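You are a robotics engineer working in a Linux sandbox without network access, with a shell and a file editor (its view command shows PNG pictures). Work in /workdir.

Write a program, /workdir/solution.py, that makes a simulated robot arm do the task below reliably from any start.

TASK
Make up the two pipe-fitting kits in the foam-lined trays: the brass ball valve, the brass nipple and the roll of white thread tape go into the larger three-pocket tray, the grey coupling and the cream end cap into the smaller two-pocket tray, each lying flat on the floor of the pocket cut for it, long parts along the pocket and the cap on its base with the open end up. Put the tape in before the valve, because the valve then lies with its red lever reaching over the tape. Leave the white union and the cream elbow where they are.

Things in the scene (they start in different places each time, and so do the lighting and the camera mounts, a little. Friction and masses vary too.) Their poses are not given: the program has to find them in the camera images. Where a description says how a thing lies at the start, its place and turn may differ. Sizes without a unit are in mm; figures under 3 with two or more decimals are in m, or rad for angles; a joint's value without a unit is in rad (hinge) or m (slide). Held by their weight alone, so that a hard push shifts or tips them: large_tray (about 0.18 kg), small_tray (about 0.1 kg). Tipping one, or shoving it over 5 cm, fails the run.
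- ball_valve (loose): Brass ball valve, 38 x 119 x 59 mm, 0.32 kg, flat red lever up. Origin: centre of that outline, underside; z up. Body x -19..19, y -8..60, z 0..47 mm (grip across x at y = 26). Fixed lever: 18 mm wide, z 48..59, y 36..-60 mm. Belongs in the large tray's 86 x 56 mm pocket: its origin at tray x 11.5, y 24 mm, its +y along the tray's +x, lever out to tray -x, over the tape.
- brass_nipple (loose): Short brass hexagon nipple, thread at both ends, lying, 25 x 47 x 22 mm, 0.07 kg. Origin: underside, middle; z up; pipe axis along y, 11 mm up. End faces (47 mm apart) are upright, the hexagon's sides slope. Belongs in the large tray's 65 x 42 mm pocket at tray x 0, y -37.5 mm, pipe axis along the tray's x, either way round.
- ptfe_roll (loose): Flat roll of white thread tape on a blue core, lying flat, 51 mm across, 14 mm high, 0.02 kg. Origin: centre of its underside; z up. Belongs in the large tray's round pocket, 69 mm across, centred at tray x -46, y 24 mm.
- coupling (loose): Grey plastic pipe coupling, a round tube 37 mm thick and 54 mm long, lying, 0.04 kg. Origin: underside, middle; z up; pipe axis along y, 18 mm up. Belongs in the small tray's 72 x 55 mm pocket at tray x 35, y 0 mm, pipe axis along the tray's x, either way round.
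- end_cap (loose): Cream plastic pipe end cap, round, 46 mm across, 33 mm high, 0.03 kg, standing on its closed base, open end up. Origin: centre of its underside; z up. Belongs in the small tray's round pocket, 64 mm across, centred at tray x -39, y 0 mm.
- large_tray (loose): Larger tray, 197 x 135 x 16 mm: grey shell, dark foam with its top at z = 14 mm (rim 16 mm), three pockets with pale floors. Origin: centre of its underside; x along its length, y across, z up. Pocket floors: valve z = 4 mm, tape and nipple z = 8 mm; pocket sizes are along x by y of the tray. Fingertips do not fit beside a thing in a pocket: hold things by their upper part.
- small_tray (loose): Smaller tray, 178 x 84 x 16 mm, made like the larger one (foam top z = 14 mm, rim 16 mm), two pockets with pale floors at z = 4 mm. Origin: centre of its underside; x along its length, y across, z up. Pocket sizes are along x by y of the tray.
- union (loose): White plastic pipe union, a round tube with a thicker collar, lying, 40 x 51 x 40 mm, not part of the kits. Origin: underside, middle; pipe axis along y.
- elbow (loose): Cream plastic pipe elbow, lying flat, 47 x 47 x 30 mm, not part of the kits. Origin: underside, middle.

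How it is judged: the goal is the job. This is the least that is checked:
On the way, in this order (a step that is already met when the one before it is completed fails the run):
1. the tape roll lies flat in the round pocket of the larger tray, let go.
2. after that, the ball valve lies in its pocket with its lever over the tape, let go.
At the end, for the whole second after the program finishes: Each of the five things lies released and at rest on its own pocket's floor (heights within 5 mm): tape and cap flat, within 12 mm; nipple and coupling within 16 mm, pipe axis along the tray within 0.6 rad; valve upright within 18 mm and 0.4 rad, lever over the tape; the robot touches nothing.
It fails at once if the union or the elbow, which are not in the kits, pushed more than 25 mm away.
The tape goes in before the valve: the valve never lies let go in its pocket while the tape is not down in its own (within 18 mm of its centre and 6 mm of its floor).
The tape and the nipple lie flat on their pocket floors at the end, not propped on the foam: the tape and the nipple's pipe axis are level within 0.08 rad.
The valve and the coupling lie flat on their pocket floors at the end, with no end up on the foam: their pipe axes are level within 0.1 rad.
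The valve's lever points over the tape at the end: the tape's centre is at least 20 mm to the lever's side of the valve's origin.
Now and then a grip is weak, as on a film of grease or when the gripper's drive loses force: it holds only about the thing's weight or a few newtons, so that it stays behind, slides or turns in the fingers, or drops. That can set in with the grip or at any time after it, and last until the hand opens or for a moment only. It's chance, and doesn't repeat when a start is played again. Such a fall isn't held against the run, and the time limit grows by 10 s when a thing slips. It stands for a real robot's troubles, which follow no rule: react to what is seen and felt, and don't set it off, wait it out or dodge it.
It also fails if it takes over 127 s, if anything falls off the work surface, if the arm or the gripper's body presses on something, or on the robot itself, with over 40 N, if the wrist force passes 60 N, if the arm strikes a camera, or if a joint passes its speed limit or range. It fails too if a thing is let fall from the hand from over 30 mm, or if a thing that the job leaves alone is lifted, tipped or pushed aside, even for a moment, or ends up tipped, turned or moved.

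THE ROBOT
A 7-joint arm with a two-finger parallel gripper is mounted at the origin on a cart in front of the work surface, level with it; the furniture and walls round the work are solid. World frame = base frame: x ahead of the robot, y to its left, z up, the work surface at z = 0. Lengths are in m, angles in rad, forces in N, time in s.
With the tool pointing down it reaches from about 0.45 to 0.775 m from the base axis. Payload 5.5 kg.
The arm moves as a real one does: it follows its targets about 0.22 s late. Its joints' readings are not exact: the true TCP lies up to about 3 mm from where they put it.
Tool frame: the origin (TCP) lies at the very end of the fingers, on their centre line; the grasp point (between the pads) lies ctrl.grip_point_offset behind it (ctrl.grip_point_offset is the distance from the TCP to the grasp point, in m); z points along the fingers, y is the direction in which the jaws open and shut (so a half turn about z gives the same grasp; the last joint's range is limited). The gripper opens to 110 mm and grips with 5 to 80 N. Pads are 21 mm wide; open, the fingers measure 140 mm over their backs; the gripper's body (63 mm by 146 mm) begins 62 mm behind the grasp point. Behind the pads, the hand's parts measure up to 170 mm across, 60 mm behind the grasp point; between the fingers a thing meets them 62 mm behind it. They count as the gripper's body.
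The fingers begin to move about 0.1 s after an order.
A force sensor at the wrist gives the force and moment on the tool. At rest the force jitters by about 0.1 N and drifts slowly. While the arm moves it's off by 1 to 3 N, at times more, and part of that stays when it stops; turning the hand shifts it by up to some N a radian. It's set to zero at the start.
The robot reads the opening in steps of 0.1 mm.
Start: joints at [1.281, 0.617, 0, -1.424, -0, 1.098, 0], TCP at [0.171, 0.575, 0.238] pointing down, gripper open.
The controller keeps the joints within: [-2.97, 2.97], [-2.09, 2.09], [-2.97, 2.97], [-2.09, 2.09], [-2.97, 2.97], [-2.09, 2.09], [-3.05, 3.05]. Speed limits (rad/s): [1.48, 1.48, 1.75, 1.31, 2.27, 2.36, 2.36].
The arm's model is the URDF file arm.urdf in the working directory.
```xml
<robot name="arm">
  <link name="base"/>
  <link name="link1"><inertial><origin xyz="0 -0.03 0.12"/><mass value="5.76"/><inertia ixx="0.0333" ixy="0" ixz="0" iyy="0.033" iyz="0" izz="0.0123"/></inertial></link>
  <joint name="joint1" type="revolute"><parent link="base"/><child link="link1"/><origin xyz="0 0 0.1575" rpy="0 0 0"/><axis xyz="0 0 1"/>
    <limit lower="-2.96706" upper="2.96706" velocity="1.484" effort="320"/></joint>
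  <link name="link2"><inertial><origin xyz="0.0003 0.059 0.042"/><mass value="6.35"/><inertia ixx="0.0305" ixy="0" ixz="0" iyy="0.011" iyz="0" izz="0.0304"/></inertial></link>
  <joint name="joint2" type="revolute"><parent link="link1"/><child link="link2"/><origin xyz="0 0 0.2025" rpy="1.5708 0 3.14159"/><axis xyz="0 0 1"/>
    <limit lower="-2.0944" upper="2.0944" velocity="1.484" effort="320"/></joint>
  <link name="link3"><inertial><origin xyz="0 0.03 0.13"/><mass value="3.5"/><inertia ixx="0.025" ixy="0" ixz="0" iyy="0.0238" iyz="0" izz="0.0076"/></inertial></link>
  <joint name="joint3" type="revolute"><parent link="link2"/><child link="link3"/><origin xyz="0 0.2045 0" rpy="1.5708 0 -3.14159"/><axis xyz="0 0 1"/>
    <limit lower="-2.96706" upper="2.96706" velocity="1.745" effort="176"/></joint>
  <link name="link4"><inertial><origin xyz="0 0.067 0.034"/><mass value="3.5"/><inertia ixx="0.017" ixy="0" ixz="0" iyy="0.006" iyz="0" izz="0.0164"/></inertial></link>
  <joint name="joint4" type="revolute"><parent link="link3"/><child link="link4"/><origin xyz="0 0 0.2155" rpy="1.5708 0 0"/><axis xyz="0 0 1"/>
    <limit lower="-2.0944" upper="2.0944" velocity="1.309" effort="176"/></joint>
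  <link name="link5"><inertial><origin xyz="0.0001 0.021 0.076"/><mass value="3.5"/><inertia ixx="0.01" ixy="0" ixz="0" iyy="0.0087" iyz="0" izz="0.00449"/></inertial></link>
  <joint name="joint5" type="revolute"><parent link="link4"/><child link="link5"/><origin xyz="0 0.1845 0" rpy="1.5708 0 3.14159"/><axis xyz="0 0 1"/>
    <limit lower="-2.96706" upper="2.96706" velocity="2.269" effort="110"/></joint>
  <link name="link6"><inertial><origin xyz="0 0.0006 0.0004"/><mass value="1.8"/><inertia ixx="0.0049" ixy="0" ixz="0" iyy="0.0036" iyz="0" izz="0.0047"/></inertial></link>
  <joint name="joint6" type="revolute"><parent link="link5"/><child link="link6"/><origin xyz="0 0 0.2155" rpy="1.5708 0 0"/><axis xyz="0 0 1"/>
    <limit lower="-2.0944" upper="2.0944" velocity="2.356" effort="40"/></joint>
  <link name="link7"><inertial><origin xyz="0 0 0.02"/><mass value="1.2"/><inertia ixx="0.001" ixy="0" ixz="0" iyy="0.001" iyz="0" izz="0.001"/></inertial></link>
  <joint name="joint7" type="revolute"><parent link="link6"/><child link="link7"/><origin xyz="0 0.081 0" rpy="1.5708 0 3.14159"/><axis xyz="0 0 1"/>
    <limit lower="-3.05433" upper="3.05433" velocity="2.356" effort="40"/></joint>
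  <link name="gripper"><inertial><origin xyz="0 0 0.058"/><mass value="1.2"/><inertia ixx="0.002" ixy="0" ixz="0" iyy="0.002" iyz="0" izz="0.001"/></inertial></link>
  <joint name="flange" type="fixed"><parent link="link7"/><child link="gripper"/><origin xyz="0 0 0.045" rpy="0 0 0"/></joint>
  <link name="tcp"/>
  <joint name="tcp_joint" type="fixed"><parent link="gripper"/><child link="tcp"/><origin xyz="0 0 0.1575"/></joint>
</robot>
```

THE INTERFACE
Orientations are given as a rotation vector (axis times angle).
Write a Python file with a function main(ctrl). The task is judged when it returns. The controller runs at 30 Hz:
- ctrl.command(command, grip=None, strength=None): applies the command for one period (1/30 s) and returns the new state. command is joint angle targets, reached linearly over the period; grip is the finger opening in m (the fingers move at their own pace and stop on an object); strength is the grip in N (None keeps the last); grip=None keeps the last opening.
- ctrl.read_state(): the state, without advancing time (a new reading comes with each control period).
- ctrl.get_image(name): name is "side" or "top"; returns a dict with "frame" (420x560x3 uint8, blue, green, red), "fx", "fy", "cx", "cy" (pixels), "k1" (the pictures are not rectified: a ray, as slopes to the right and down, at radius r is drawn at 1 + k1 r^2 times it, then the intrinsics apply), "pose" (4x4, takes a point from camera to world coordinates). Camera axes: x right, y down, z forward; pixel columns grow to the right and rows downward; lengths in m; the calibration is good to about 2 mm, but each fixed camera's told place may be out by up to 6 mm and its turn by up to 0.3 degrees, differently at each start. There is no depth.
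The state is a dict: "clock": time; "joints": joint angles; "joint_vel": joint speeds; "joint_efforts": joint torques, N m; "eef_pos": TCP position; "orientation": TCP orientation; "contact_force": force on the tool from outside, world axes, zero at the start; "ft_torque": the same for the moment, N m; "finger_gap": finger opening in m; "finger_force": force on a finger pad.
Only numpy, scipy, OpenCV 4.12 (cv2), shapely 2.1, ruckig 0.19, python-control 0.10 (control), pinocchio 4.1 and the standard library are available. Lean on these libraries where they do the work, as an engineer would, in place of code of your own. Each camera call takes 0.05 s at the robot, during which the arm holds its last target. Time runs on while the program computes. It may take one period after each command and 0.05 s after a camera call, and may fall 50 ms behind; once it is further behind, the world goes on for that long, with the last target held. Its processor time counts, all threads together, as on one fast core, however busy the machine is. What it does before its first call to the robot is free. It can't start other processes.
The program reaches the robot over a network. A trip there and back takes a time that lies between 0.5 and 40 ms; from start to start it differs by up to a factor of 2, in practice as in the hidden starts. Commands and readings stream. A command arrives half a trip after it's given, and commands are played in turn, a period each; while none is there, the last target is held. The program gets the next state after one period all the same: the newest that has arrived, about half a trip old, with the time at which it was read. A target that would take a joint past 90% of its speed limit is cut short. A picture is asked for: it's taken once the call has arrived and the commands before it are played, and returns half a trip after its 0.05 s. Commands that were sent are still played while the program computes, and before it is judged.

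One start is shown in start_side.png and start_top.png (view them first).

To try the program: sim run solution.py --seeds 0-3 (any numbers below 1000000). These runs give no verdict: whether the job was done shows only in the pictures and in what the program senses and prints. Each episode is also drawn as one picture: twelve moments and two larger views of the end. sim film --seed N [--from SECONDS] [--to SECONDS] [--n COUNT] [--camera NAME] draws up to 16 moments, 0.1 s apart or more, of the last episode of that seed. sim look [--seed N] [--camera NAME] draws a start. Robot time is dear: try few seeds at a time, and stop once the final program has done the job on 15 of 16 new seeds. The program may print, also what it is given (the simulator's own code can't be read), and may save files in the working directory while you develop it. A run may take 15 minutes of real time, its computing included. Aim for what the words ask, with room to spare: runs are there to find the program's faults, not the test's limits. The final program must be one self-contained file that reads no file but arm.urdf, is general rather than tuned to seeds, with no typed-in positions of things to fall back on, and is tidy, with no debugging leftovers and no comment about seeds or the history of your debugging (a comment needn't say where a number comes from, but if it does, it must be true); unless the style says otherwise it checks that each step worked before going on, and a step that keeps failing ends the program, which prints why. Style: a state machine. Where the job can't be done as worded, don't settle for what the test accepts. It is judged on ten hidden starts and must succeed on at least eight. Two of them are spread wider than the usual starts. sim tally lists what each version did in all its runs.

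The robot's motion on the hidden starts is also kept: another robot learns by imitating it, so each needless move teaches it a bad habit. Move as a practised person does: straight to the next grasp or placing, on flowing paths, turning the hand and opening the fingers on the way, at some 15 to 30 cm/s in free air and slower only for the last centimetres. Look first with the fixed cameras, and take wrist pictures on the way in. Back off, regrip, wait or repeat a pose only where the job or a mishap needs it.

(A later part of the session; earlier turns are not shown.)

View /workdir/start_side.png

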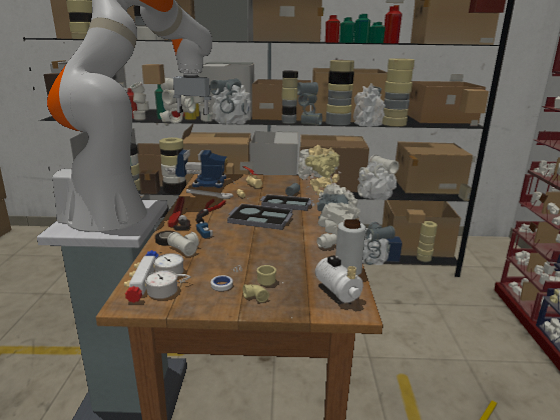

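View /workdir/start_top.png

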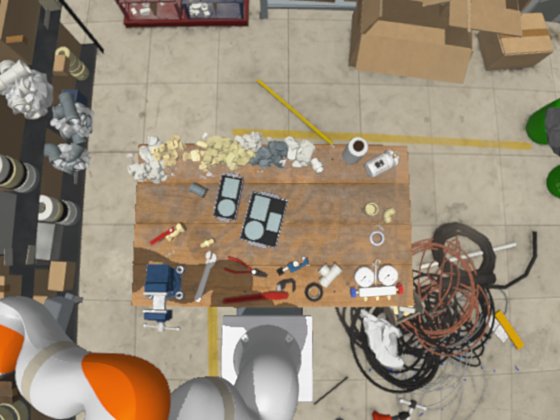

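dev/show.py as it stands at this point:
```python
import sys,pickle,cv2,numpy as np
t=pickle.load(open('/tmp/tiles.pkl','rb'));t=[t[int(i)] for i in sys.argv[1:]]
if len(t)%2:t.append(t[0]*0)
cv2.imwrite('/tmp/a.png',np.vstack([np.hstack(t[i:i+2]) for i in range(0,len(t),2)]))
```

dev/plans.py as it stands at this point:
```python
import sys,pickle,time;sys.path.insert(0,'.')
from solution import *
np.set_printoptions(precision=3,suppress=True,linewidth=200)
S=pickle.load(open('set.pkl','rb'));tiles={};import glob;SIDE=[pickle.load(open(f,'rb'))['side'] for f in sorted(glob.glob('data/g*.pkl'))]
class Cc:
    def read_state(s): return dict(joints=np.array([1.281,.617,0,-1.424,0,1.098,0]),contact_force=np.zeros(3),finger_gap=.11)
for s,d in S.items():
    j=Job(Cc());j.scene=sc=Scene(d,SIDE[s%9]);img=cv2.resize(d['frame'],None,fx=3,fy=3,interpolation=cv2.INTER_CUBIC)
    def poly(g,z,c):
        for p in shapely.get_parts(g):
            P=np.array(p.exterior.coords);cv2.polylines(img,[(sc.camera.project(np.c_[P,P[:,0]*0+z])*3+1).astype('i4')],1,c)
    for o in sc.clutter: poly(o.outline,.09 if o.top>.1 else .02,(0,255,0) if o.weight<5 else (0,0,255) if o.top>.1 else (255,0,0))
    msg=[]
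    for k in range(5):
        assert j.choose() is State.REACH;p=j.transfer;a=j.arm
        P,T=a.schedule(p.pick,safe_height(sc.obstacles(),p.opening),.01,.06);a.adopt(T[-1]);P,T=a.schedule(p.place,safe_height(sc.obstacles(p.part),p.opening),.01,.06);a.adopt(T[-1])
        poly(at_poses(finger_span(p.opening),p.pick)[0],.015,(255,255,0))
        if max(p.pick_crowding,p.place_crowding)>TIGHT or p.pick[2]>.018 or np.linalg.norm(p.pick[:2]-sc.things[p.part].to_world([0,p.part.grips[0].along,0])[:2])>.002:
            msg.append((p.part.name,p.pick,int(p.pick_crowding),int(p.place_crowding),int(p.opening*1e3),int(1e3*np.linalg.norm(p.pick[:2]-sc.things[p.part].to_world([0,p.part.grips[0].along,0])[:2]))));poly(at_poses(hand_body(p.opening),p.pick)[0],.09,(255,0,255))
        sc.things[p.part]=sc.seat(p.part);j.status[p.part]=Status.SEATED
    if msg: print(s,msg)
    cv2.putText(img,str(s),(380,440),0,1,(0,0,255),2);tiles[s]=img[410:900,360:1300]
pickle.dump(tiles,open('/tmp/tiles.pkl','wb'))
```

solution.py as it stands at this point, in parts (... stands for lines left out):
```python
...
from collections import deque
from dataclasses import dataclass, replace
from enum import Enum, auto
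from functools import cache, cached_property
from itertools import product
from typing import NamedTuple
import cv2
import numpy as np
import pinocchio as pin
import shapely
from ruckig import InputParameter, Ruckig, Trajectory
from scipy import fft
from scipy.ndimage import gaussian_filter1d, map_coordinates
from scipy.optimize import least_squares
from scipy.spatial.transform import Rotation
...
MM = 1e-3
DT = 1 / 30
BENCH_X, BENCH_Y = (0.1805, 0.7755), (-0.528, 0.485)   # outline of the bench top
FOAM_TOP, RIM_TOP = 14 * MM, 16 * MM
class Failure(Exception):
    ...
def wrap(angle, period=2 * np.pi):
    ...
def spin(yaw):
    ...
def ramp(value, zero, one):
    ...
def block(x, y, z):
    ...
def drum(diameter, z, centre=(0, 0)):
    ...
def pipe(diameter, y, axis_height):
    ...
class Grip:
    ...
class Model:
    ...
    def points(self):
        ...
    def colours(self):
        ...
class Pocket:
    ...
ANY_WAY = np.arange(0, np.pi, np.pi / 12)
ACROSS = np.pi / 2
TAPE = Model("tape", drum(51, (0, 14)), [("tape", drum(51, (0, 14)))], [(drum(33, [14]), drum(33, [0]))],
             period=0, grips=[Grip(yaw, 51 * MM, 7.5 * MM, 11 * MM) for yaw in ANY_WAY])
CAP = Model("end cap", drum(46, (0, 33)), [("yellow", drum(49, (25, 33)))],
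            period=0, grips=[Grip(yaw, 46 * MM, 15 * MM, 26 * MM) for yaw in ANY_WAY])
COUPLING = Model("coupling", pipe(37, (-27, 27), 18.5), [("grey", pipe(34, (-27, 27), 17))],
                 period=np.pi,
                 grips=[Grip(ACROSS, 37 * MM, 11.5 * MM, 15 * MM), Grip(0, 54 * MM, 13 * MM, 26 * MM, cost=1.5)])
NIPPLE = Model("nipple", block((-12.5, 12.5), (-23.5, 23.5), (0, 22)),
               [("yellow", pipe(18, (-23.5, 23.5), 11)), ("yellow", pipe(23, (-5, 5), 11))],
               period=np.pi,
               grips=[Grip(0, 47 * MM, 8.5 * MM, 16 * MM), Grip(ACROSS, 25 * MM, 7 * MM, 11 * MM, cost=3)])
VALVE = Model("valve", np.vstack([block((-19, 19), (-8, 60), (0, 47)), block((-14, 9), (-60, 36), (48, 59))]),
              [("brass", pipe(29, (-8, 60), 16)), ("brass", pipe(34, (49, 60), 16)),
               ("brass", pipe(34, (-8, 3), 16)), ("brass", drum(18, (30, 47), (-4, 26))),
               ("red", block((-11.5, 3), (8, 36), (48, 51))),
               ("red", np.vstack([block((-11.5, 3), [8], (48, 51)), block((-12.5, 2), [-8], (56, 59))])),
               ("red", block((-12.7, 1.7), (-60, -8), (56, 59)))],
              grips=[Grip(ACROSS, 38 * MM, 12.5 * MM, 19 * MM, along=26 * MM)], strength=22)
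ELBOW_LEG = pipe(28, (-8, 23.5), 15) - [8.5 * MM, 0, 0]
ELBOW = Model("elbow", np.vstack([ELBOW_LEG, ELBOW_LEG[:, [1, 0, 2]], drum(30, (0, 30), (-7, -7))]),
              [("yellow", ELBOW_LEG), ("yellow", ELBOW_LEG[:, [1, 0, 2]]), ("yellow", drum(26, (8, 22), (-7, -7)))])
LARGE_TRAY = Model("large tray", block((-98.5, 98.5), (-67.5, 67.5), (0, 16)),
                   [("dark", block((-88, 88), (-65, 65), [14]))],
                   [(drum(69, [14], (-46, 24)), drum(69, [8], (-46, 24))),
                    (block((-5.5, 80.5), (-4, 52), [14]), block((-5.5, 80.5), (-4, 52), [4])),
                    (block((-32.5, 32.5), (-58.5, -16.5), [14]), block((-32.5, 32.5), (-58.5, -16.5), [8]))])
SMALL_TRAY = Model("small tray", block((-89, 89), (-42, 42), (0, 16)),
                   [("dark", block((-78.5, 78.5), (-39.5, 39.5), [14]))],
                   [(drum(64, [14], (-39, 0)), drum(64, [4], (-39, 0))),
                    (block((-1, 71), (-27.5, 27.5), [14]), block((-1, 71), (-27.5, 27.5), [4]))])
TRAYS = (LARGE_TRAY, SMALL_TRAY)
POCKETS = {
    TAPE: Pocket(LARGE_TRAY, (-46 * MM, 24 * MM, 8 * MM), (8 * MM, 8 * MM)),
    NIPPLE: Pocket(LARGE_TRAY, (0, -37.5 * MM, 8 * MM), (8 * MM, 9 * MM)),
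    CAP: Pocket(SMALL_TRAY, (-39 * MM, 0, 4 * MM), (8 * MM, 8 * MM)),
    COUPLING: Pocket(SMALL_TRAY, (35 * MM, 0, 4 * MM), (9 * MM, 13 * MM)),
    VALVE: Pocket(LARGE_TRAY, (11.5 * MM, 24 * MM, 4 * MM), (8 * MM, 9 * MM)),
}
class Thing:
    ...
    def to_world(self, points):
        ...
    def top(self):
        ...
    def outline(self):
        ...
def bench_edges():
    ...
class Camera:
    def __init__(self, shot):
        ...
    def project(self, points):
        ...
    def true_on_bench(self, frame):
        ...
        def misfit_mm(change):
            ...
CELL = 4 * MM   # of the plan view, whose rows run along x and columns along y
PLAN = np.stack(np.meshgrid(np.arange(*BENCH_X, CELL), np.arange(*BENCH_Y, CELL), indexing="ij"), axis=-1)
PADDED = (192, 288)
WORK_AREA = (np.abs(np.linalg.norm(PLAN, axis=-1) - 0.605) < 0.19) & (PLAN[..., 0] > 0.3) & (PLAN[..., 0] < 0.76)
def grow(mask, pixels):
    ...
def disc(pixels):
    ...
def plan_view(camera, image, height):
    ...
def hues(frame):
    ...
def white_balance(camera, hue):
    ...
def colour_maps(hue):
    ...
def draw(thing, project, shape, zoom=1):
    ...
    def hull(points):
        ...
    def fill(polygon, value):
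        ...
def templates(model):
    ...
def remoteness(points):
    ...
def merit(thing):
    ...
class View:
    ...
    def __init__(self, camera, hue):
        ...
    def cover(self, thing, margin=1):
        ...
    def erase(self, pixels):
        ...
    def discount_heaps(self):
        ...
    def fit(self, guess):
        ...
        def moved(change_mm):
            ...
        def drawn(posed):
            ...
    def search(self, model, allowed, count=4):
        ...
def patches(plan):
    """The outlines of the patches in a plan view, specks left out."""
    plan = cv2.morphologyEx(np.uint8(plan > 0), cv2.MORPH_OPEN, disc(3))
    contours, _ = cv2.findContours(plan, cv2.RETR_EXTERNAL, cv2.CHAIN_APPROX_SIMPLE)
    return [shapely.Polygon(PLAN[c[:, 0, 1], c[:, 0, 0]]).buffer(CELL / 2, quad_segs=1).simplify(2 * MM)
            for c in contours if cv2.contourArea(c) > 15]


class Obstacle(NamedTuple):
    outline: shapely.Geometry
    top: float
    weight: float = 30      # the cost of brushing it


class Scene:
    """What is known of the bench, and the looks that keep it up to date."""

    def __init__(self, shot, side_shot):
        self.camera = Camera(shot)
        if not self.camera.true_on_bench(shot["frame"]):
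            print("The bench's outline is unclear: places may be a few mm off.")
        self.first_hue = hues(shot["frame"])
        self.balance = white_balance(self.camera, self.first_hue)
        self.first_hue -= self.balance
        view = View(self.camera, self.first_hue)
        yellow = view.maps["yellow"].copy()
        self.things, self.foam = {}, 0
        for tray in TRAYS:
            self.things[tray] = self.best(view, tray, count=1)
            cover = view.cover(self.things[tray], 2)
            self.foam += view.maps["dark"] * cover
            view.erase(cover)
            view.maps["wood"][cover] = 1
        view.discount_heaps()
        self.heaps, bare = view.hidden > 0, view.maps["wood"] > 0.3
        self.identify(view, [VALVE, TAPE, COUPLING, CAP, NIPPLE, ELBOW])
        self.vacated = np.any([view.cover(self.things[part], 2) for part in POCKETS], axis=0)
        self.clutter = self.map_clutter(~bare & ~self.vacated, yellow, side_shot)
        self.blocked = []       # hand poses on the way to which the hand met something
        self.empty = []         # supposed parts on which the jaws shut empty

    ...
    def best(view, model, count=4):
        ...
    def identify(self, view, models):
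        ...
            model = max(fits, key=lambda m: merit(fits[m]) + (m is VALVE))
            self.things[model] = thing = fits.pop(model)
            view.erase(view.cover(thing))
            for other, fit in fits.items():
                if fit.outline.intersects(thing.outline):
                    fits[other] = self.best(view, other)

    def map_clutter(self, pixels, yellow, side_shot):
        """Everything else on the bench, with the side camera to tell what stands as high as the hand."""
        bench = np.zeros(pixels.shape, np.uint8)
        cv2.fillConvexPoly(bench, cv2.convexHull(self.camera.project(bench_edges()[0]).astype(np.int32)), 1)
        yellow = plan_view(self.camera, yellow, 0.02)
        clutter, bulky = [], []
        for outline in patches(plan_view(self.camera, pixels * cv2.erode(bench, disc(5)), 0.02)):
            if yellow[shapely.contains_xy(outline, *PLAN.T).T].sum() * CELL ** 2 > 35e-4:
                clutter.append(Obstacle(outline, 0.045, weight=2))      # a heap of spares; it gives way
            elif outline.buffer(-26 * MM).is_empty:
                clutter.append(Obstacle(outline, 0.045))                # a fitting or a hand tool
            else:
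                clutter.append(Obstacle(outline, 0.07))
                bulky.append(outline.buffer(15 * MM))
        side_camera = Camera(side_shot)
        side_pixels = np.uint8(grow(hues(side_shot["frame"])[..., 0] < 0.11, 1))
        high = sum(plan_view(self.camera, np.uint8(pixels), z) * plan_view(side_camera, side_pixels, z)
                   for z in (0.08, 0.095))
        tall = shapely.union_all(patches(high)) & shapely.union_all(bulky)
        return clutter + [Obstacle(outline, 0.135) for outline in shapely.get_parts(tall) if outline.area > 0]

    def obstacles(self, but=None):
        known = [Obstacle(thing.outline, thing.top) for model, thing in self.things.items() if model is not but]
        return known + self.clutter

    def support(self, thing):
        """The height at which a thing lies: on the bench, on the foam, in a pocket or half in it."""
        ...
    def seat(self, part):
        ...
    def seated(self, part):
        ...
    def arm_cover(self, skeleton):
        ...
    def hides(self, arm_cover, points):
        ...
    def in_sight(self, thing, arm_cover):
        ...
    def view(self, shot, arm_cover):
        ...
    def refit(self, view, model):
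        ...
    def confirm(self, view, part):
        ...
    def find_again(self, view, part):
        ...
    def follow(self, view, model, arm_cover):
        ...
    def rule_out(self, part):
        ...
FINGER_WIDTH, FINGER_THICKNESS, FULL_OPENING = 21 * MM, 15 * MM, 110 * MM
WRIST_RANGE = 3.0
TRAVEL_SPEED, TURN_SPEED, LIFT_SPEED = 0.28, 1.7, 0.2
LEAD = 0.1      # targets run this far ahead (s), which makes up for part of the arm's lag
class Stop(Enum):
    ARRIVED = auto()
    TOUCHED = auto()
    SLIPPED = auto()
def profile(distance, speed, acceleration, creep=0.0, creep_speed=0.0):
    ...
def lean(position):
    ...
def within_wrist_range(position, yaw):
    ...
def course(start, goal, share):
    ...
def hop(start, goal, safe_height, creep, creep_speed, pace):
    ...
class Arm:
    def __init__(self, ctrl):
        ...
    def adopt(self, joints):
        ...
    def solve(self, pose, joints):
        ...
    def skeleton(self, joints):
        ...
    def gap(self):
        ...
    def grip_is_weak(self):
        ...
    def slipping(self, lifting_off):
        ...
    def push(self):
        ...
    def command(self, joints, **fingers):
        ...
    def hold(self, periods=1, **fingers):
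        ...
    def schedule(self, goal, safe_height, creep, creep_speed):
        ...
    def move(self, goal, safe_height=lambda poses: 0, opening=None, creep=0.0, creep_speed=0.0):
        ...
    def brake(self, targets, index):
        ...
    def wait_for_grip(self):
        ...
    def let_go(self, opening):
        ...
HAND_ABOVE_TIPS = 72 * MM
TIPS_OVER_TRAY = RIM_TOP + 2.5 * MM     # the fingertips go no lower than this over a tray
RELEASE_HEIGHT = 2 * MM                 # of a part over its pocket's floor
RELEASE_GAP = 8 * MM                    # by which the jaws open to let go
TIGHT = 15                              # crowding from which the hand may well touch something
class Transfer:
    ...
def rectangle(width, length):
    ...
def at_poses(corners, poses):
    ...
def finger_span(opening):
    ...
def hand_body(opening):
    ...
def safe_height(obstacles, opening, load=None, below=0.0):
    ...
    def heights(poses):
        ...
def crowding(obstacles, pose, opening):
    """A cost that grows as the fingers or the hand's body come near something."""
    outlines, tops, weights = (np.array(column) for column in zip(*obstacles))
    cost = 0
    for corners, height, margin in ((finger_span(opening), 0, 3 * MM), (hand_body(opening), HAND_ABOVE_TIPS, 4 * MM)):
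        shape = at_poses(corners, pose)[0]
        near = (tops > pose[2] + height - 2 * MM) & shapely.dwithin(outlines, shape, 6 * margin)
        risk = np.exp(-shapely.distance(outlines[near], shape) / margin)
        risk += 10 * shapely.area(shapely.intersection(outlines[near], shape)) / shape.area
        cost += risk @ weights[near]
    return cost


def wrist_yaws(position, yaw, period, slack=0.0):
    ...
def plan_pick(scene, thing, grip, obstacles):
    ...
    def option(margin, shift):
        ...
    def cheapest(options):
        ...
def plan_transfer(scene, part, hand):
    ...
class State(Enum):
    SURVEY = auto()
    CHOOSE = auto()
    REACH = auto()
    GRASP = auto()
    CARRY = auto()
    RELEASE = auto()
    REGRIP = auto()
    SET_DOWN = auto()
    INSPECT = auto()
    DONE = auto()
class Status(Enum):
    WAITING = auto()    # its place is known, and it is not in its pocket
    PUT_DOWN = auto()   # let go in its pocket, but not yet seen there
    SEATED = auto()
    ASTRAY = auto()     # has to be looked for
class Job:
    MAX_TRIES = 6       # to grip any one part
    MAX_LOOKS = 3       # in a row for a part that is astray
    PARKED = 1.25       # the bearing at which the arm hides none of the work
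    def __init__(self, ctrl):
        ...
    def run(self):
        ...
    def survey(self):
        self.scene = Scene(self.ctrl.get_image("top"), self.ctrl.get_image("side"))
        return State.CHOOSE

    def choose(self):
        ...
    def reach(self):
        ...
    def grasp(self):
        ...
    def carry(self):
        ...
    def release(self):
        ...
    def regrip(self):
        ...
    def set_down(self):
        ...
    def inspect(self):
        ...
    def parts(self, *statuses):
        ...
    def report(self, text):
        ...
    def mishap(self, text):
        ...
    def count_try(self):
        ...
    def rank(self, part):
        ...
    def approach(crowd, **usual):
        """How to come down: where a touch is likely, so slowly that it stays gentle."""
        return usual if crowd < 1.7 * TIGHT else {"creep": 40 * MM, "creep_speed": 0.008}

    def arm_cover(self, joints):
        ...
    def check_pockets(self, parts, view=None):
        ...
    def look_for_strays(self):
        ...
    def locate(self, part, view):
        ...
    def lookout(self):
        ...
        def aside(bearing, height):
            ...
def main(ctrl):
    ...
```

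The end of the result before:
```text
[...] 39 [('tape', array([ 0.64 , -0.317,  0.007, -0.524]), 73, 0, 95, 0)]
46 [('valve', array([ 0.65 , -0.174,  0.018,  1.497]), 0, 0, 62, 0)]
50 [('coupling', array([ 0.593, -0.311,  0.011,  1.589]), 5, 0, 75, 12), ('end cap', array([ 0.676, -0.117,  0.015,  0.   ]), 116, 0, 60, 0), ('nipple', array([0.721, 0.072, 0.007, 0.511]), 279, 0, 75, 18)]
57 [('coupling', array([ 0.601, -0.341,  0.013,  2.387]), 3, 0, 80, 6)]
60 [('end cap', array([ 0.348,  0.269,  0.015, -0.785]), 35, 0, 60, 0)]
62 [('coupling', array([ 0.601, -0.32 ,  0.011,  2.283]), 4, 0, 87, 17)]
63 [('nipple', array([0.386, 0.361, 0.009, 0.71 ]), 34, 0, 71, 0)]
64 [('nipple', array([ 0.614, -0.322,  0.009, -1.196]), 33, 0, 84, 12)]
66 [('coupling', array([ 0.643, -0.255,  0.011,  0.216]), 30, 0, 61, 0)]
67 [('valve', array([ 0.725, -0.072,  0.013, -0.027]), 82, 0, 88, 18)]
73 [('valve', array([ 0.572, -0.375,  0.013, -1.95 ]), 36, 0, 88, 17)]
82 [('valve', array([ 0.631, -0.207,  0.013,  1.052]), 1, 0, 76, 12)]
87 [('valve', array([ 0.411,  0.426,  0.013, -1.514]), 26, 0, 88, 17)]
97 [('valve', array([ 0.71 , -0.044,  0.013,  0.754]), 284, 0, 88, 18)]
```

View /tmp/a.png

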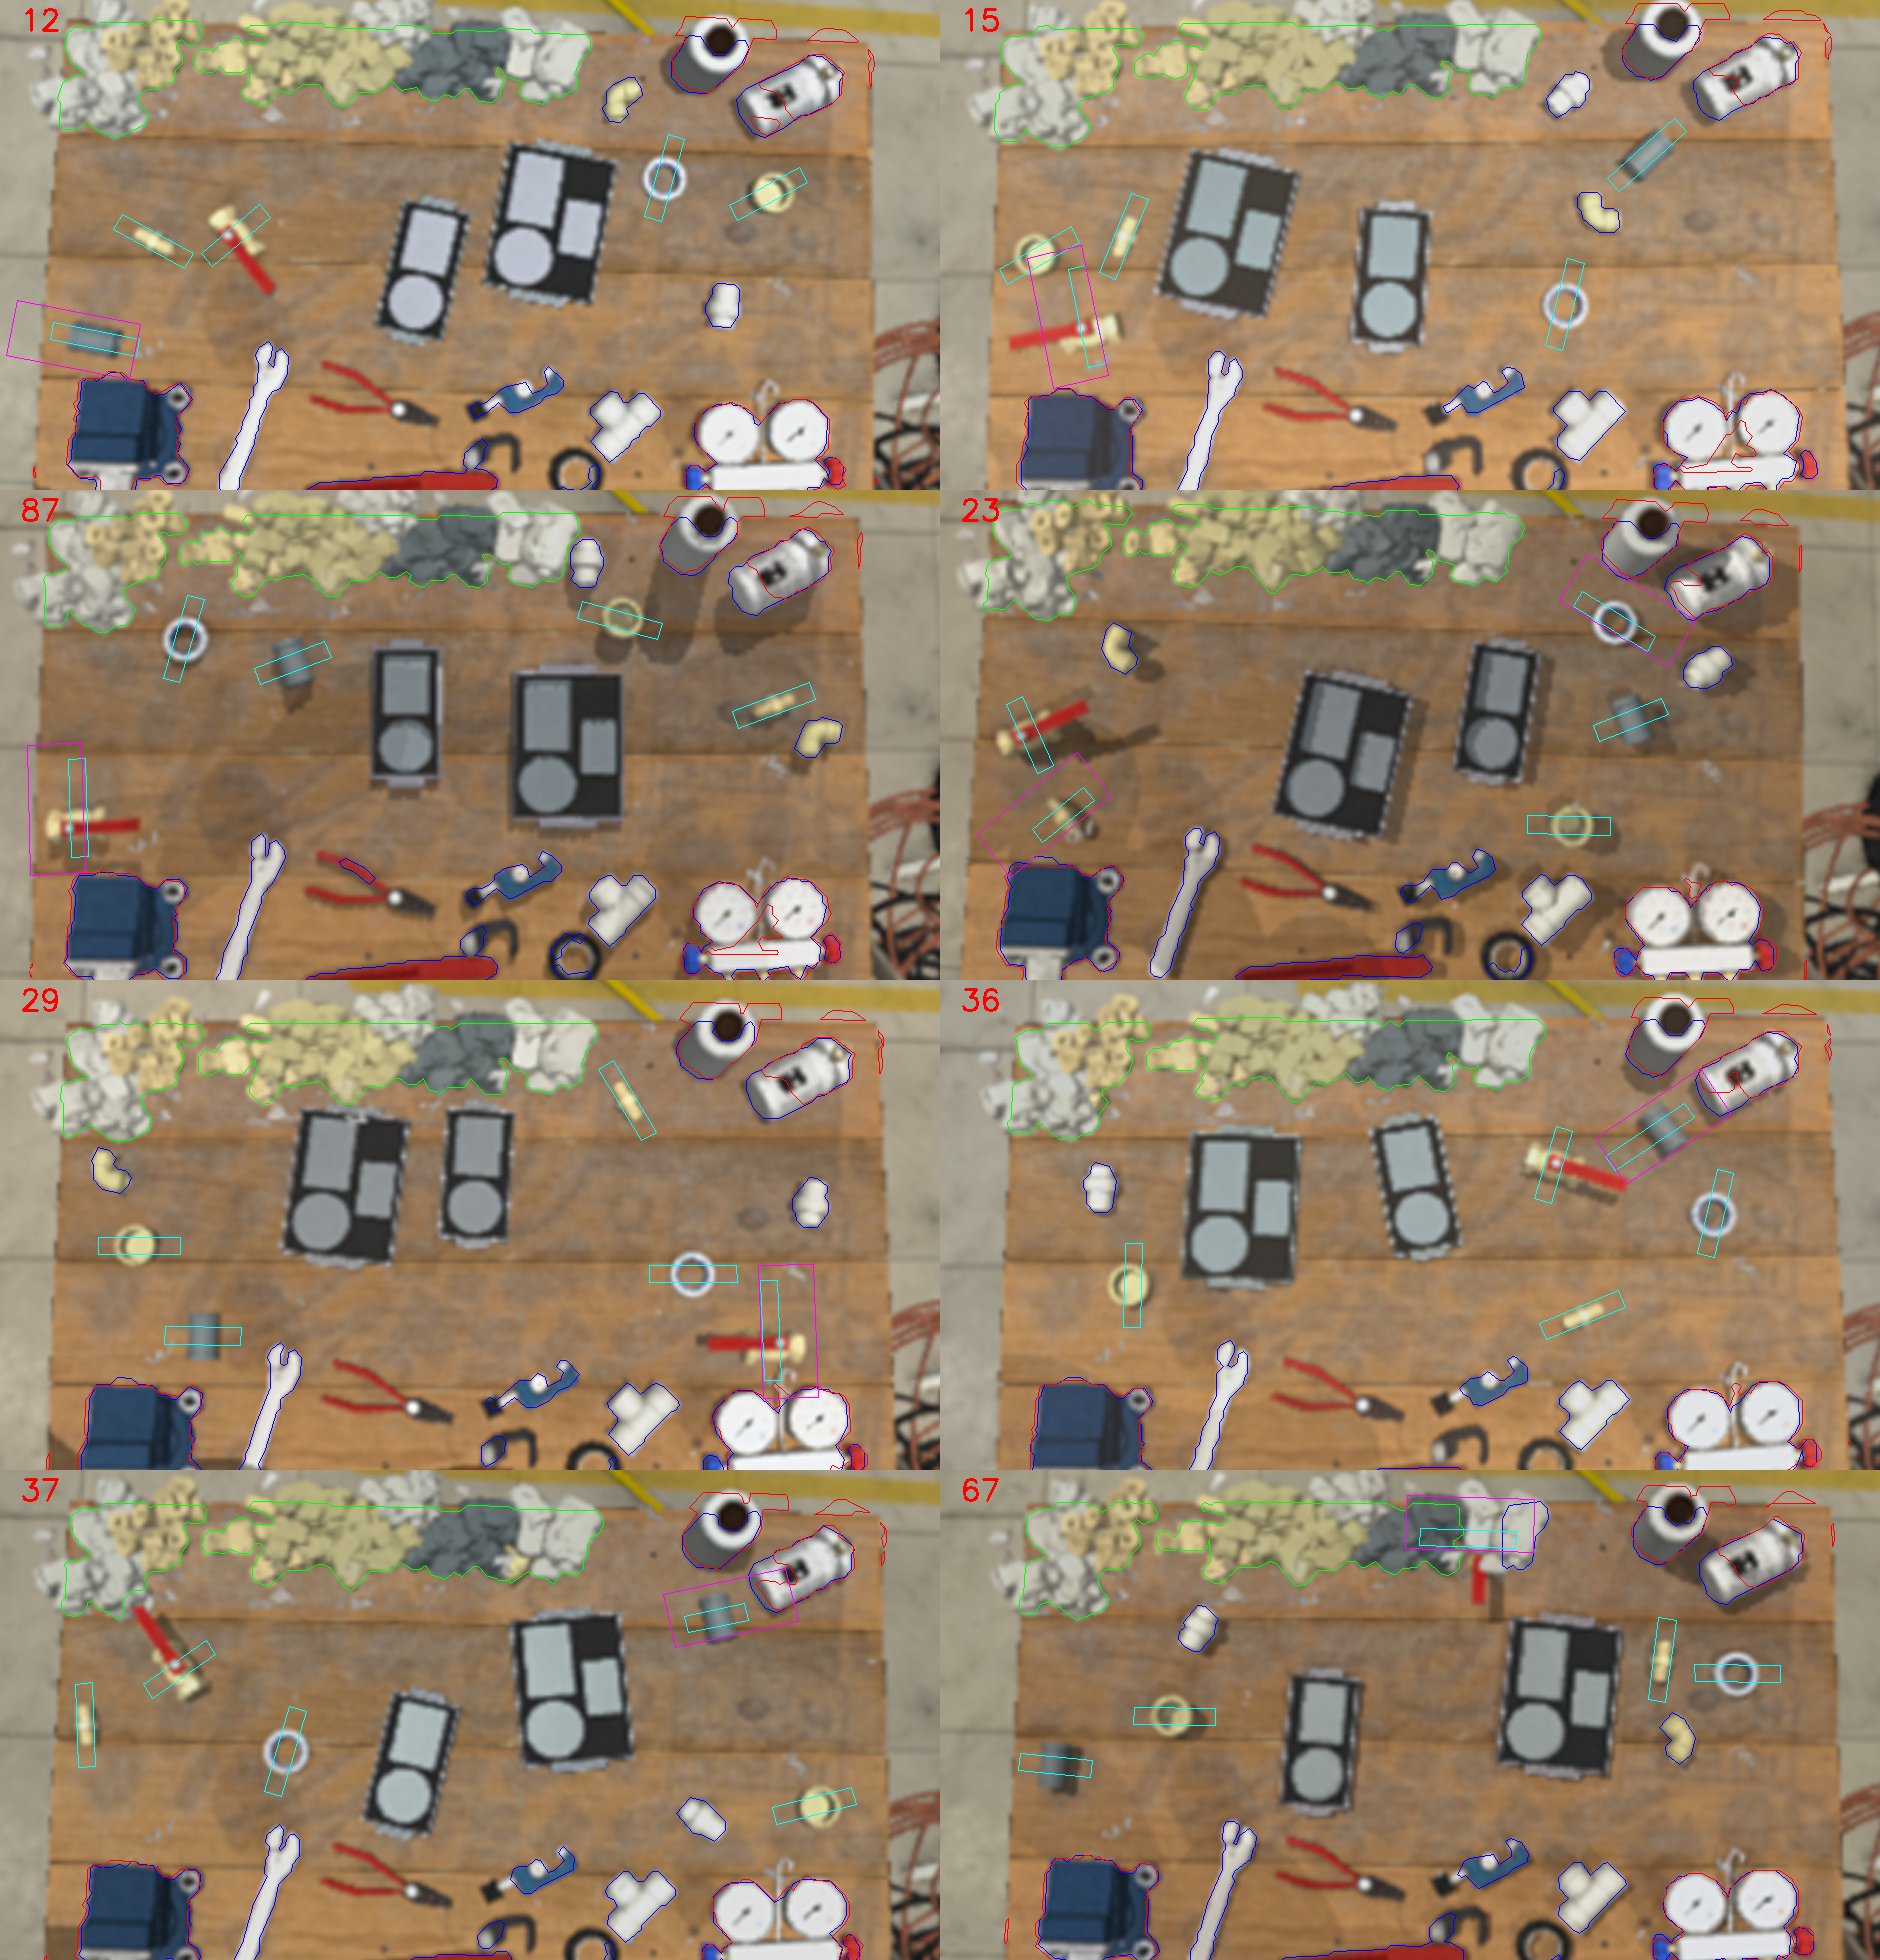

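```bash
cd /workdir; python3 - <<'E'
s=open('solution.py').read()
def rep(a,b):
    global s
    assert s.count(a)==1,a
    s=s.replace(a,b)
def between(a,b,new):
    global s
    i=s.index(a);j=s.index(b,i);s=s[:i]+new+s[j:]
between("    def map_clutter(","    def obstacles(",'''    def map_clutter(self, taken, yellow):
        """Everything else on the bench.  The picture shows no heights, so they go by size and colour."""
        bench = np.zeros(taken.shape, np.uint8)
        cv2.fillConvexPoly(bench, cv2.convexHull(self.camera.project(bench_edges()[0]).astype(np.int32)), 1)
        taken = taken * cv2.erode(bench, disc(5))
        taken, others, yellow, light = (plan_view(self.camera, image, 0.02)
                                        for image in (taken, taken * ~self.vacated, yellow, self.first_hue[..., 2]))
        heaps = shapely.union_all([patch for patch in patches(taken) if yellow[cells(patch)].sum() * CELL ** 2 > 50e-4])
        clutter = [Obstacle(heaps, 0.045, weight=2)]        # heaps of spares, which give way
        for patch in patches(others * ~cells(heaps.buffer(CELL))):
            if patch.buffer(-26 * MM).is_empty:
                clutter.append(Obstacle(patch, 0.045))      # a fitting or a hand tool
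                continue
            clutter.append(Obstacle(patch, 0.07))           # bulky; upright walls are dark, and mean a tall thing
            walls = cv2.morphologyEx(np.uint8(cells(patch) & (light < 0.1)), cv2.MORPH_OPEN, disc(7))
            clutter += [Obstacle(wall.buffer(2 * MM), 0.135) for wall in patches(walls)]
        return clutter

''')
rep("self.map_clutter(~bare & ~self.vacated, yellow, side_shot)","self.map_clutter(~bare, yellow)")
rep("shot, side_shot):","shot):")
rep(', self.ctrl.get_image("side"))',')')
rep('''class Obstacle(''','''def cells(outline):
    return shapely.contains_xy(outline, PLAN[..., 0], PLAN[..., 1])


class Obstacle(''')
rep("crowd < 1.7 * TIGHT","crowd < 3 * TIGHT")
rep("risk += 10 * shapely.area","risk += 20 * shapely.area")
open('solution.py','w').write(s)
s=open('dev/plans.py').read()
s=s.replace("Scene(d,SIDE[s%9])","Scene(d)").replace(".09 if o.top>.1 else .02",".02").replace(",.09,(255,0",",.02,(255,0")
open('dev/plans.py','w').write(s)
E
python3 dev/plans.py; python3 dev/show.py 12 15 87 23 29 36 37 67
```

View /tmp/a.png

```text
10 [('coupling', array([0.672, 0.178, 0.011, 0.275]), 21, 0, 61, 0)]
11 [('coupling', array([ 0.695, -0.156,  0.011, -0.118]), 28, 0, 80, 0)]
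12 [('coupling', array([ 0.377,  0.415,  0.013, -0.148]), 30, 5, 78, 0)]
15 [('valve', array([ 0.423,  0.363,  0.013, -1.346]), 6, 0, 88, 17)]
16 [('valve', array([ 0.455, -0.28 ,  0.019, -0.795]), 0, 0, 62, 0)]
23 [('nipple', array([ 0.398,  0.375,  0.009, -0.856]), 34, 0, 84, 12)]
25 [('end cap', array([0.662, 0.202, 0.015, 0.262]), 17, 0, 90, 0)]
32 [('nipple', array([ 0.654, -0.271,  0.009,  0.207]), 16, 0, 71, 0)]
35 [('end cap', array([ 0.677,  0.223,  0.015, -0.262]), 19, 0, 90, 0)]
46 [('valve', array([ 0.65 , -0.174,  0.018,  1.497]), 0, 0, 62, 0)]
50 [('end cap', array([ 0.676, -0.117,  0.015,  0.   ]), 18, 0, 90, 0), ('nipple', array([0.729, 0.056, 0.007, 0.511]), 41, 0, 69, 0)]
52 [('coupling', array([0.66 , 0.199, 0.011, 0.746]), 18, 0, 80, 0)]
54 [('valve', array([ 0.706, -0.137,  0.013, -1.266]), 27, 0, 81, 0)]
63 [('coupling', array([ 0.677, -0.114,  0.011, -1.175]), 28, 0, 80, 0), ('nipple', array([0.393, 0.351, 0.009, 0.71 ]), 33, 0, 84, 12)]
65 [('tape', array([ 0.689, -0.169,  0.007,  1.047]), 18, 0, 95, 0)]
67 [('valve', array([ 0.724, -0.09 ,  0.013, -0.027]), 41, 0, 81, 0)]
69 [('nipple', array([ 0.684, -0.084,  0.009,  1.674]), 28, 0, 91, 0)]
70 [('end cap', array([ 0.697, -0.105,  0.015, -0.524]), 27, 0, 90, 0)]
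78 [('valve', array([ 0.72 , -0.154,  0.013, -0.182]), 26, 0, 81, 0)]
86 [('end cap', array([0.671, 0.175, 0.015, 0.262]), 29, 0, 90, 0)]
87 [('valve', array([ 0.411,  0.426,  0.013, -1.514]), 19, 0, 88, 17)]
89 [('coupling', array([ 0.612, -0.294,  0.018,  0.69 ]), 0, 0, 78, 0)]
96 [('tape', array([ 0.662, -0.145,  0.007,  1.047]), 18, 0, 95, 0)]
97 [('valve', array([ 0.723, -0.057,  0.013,  0.754]), 36, 0, 81, 0)]
99 [('end cap', array([ 0.652,  0.241,  0.015, -0.524]), 17, 0, 90, 0), ('tape', array([ 0.683, -0.162,  0.007,  0.262]), 18, 0, 95, 0)]
```

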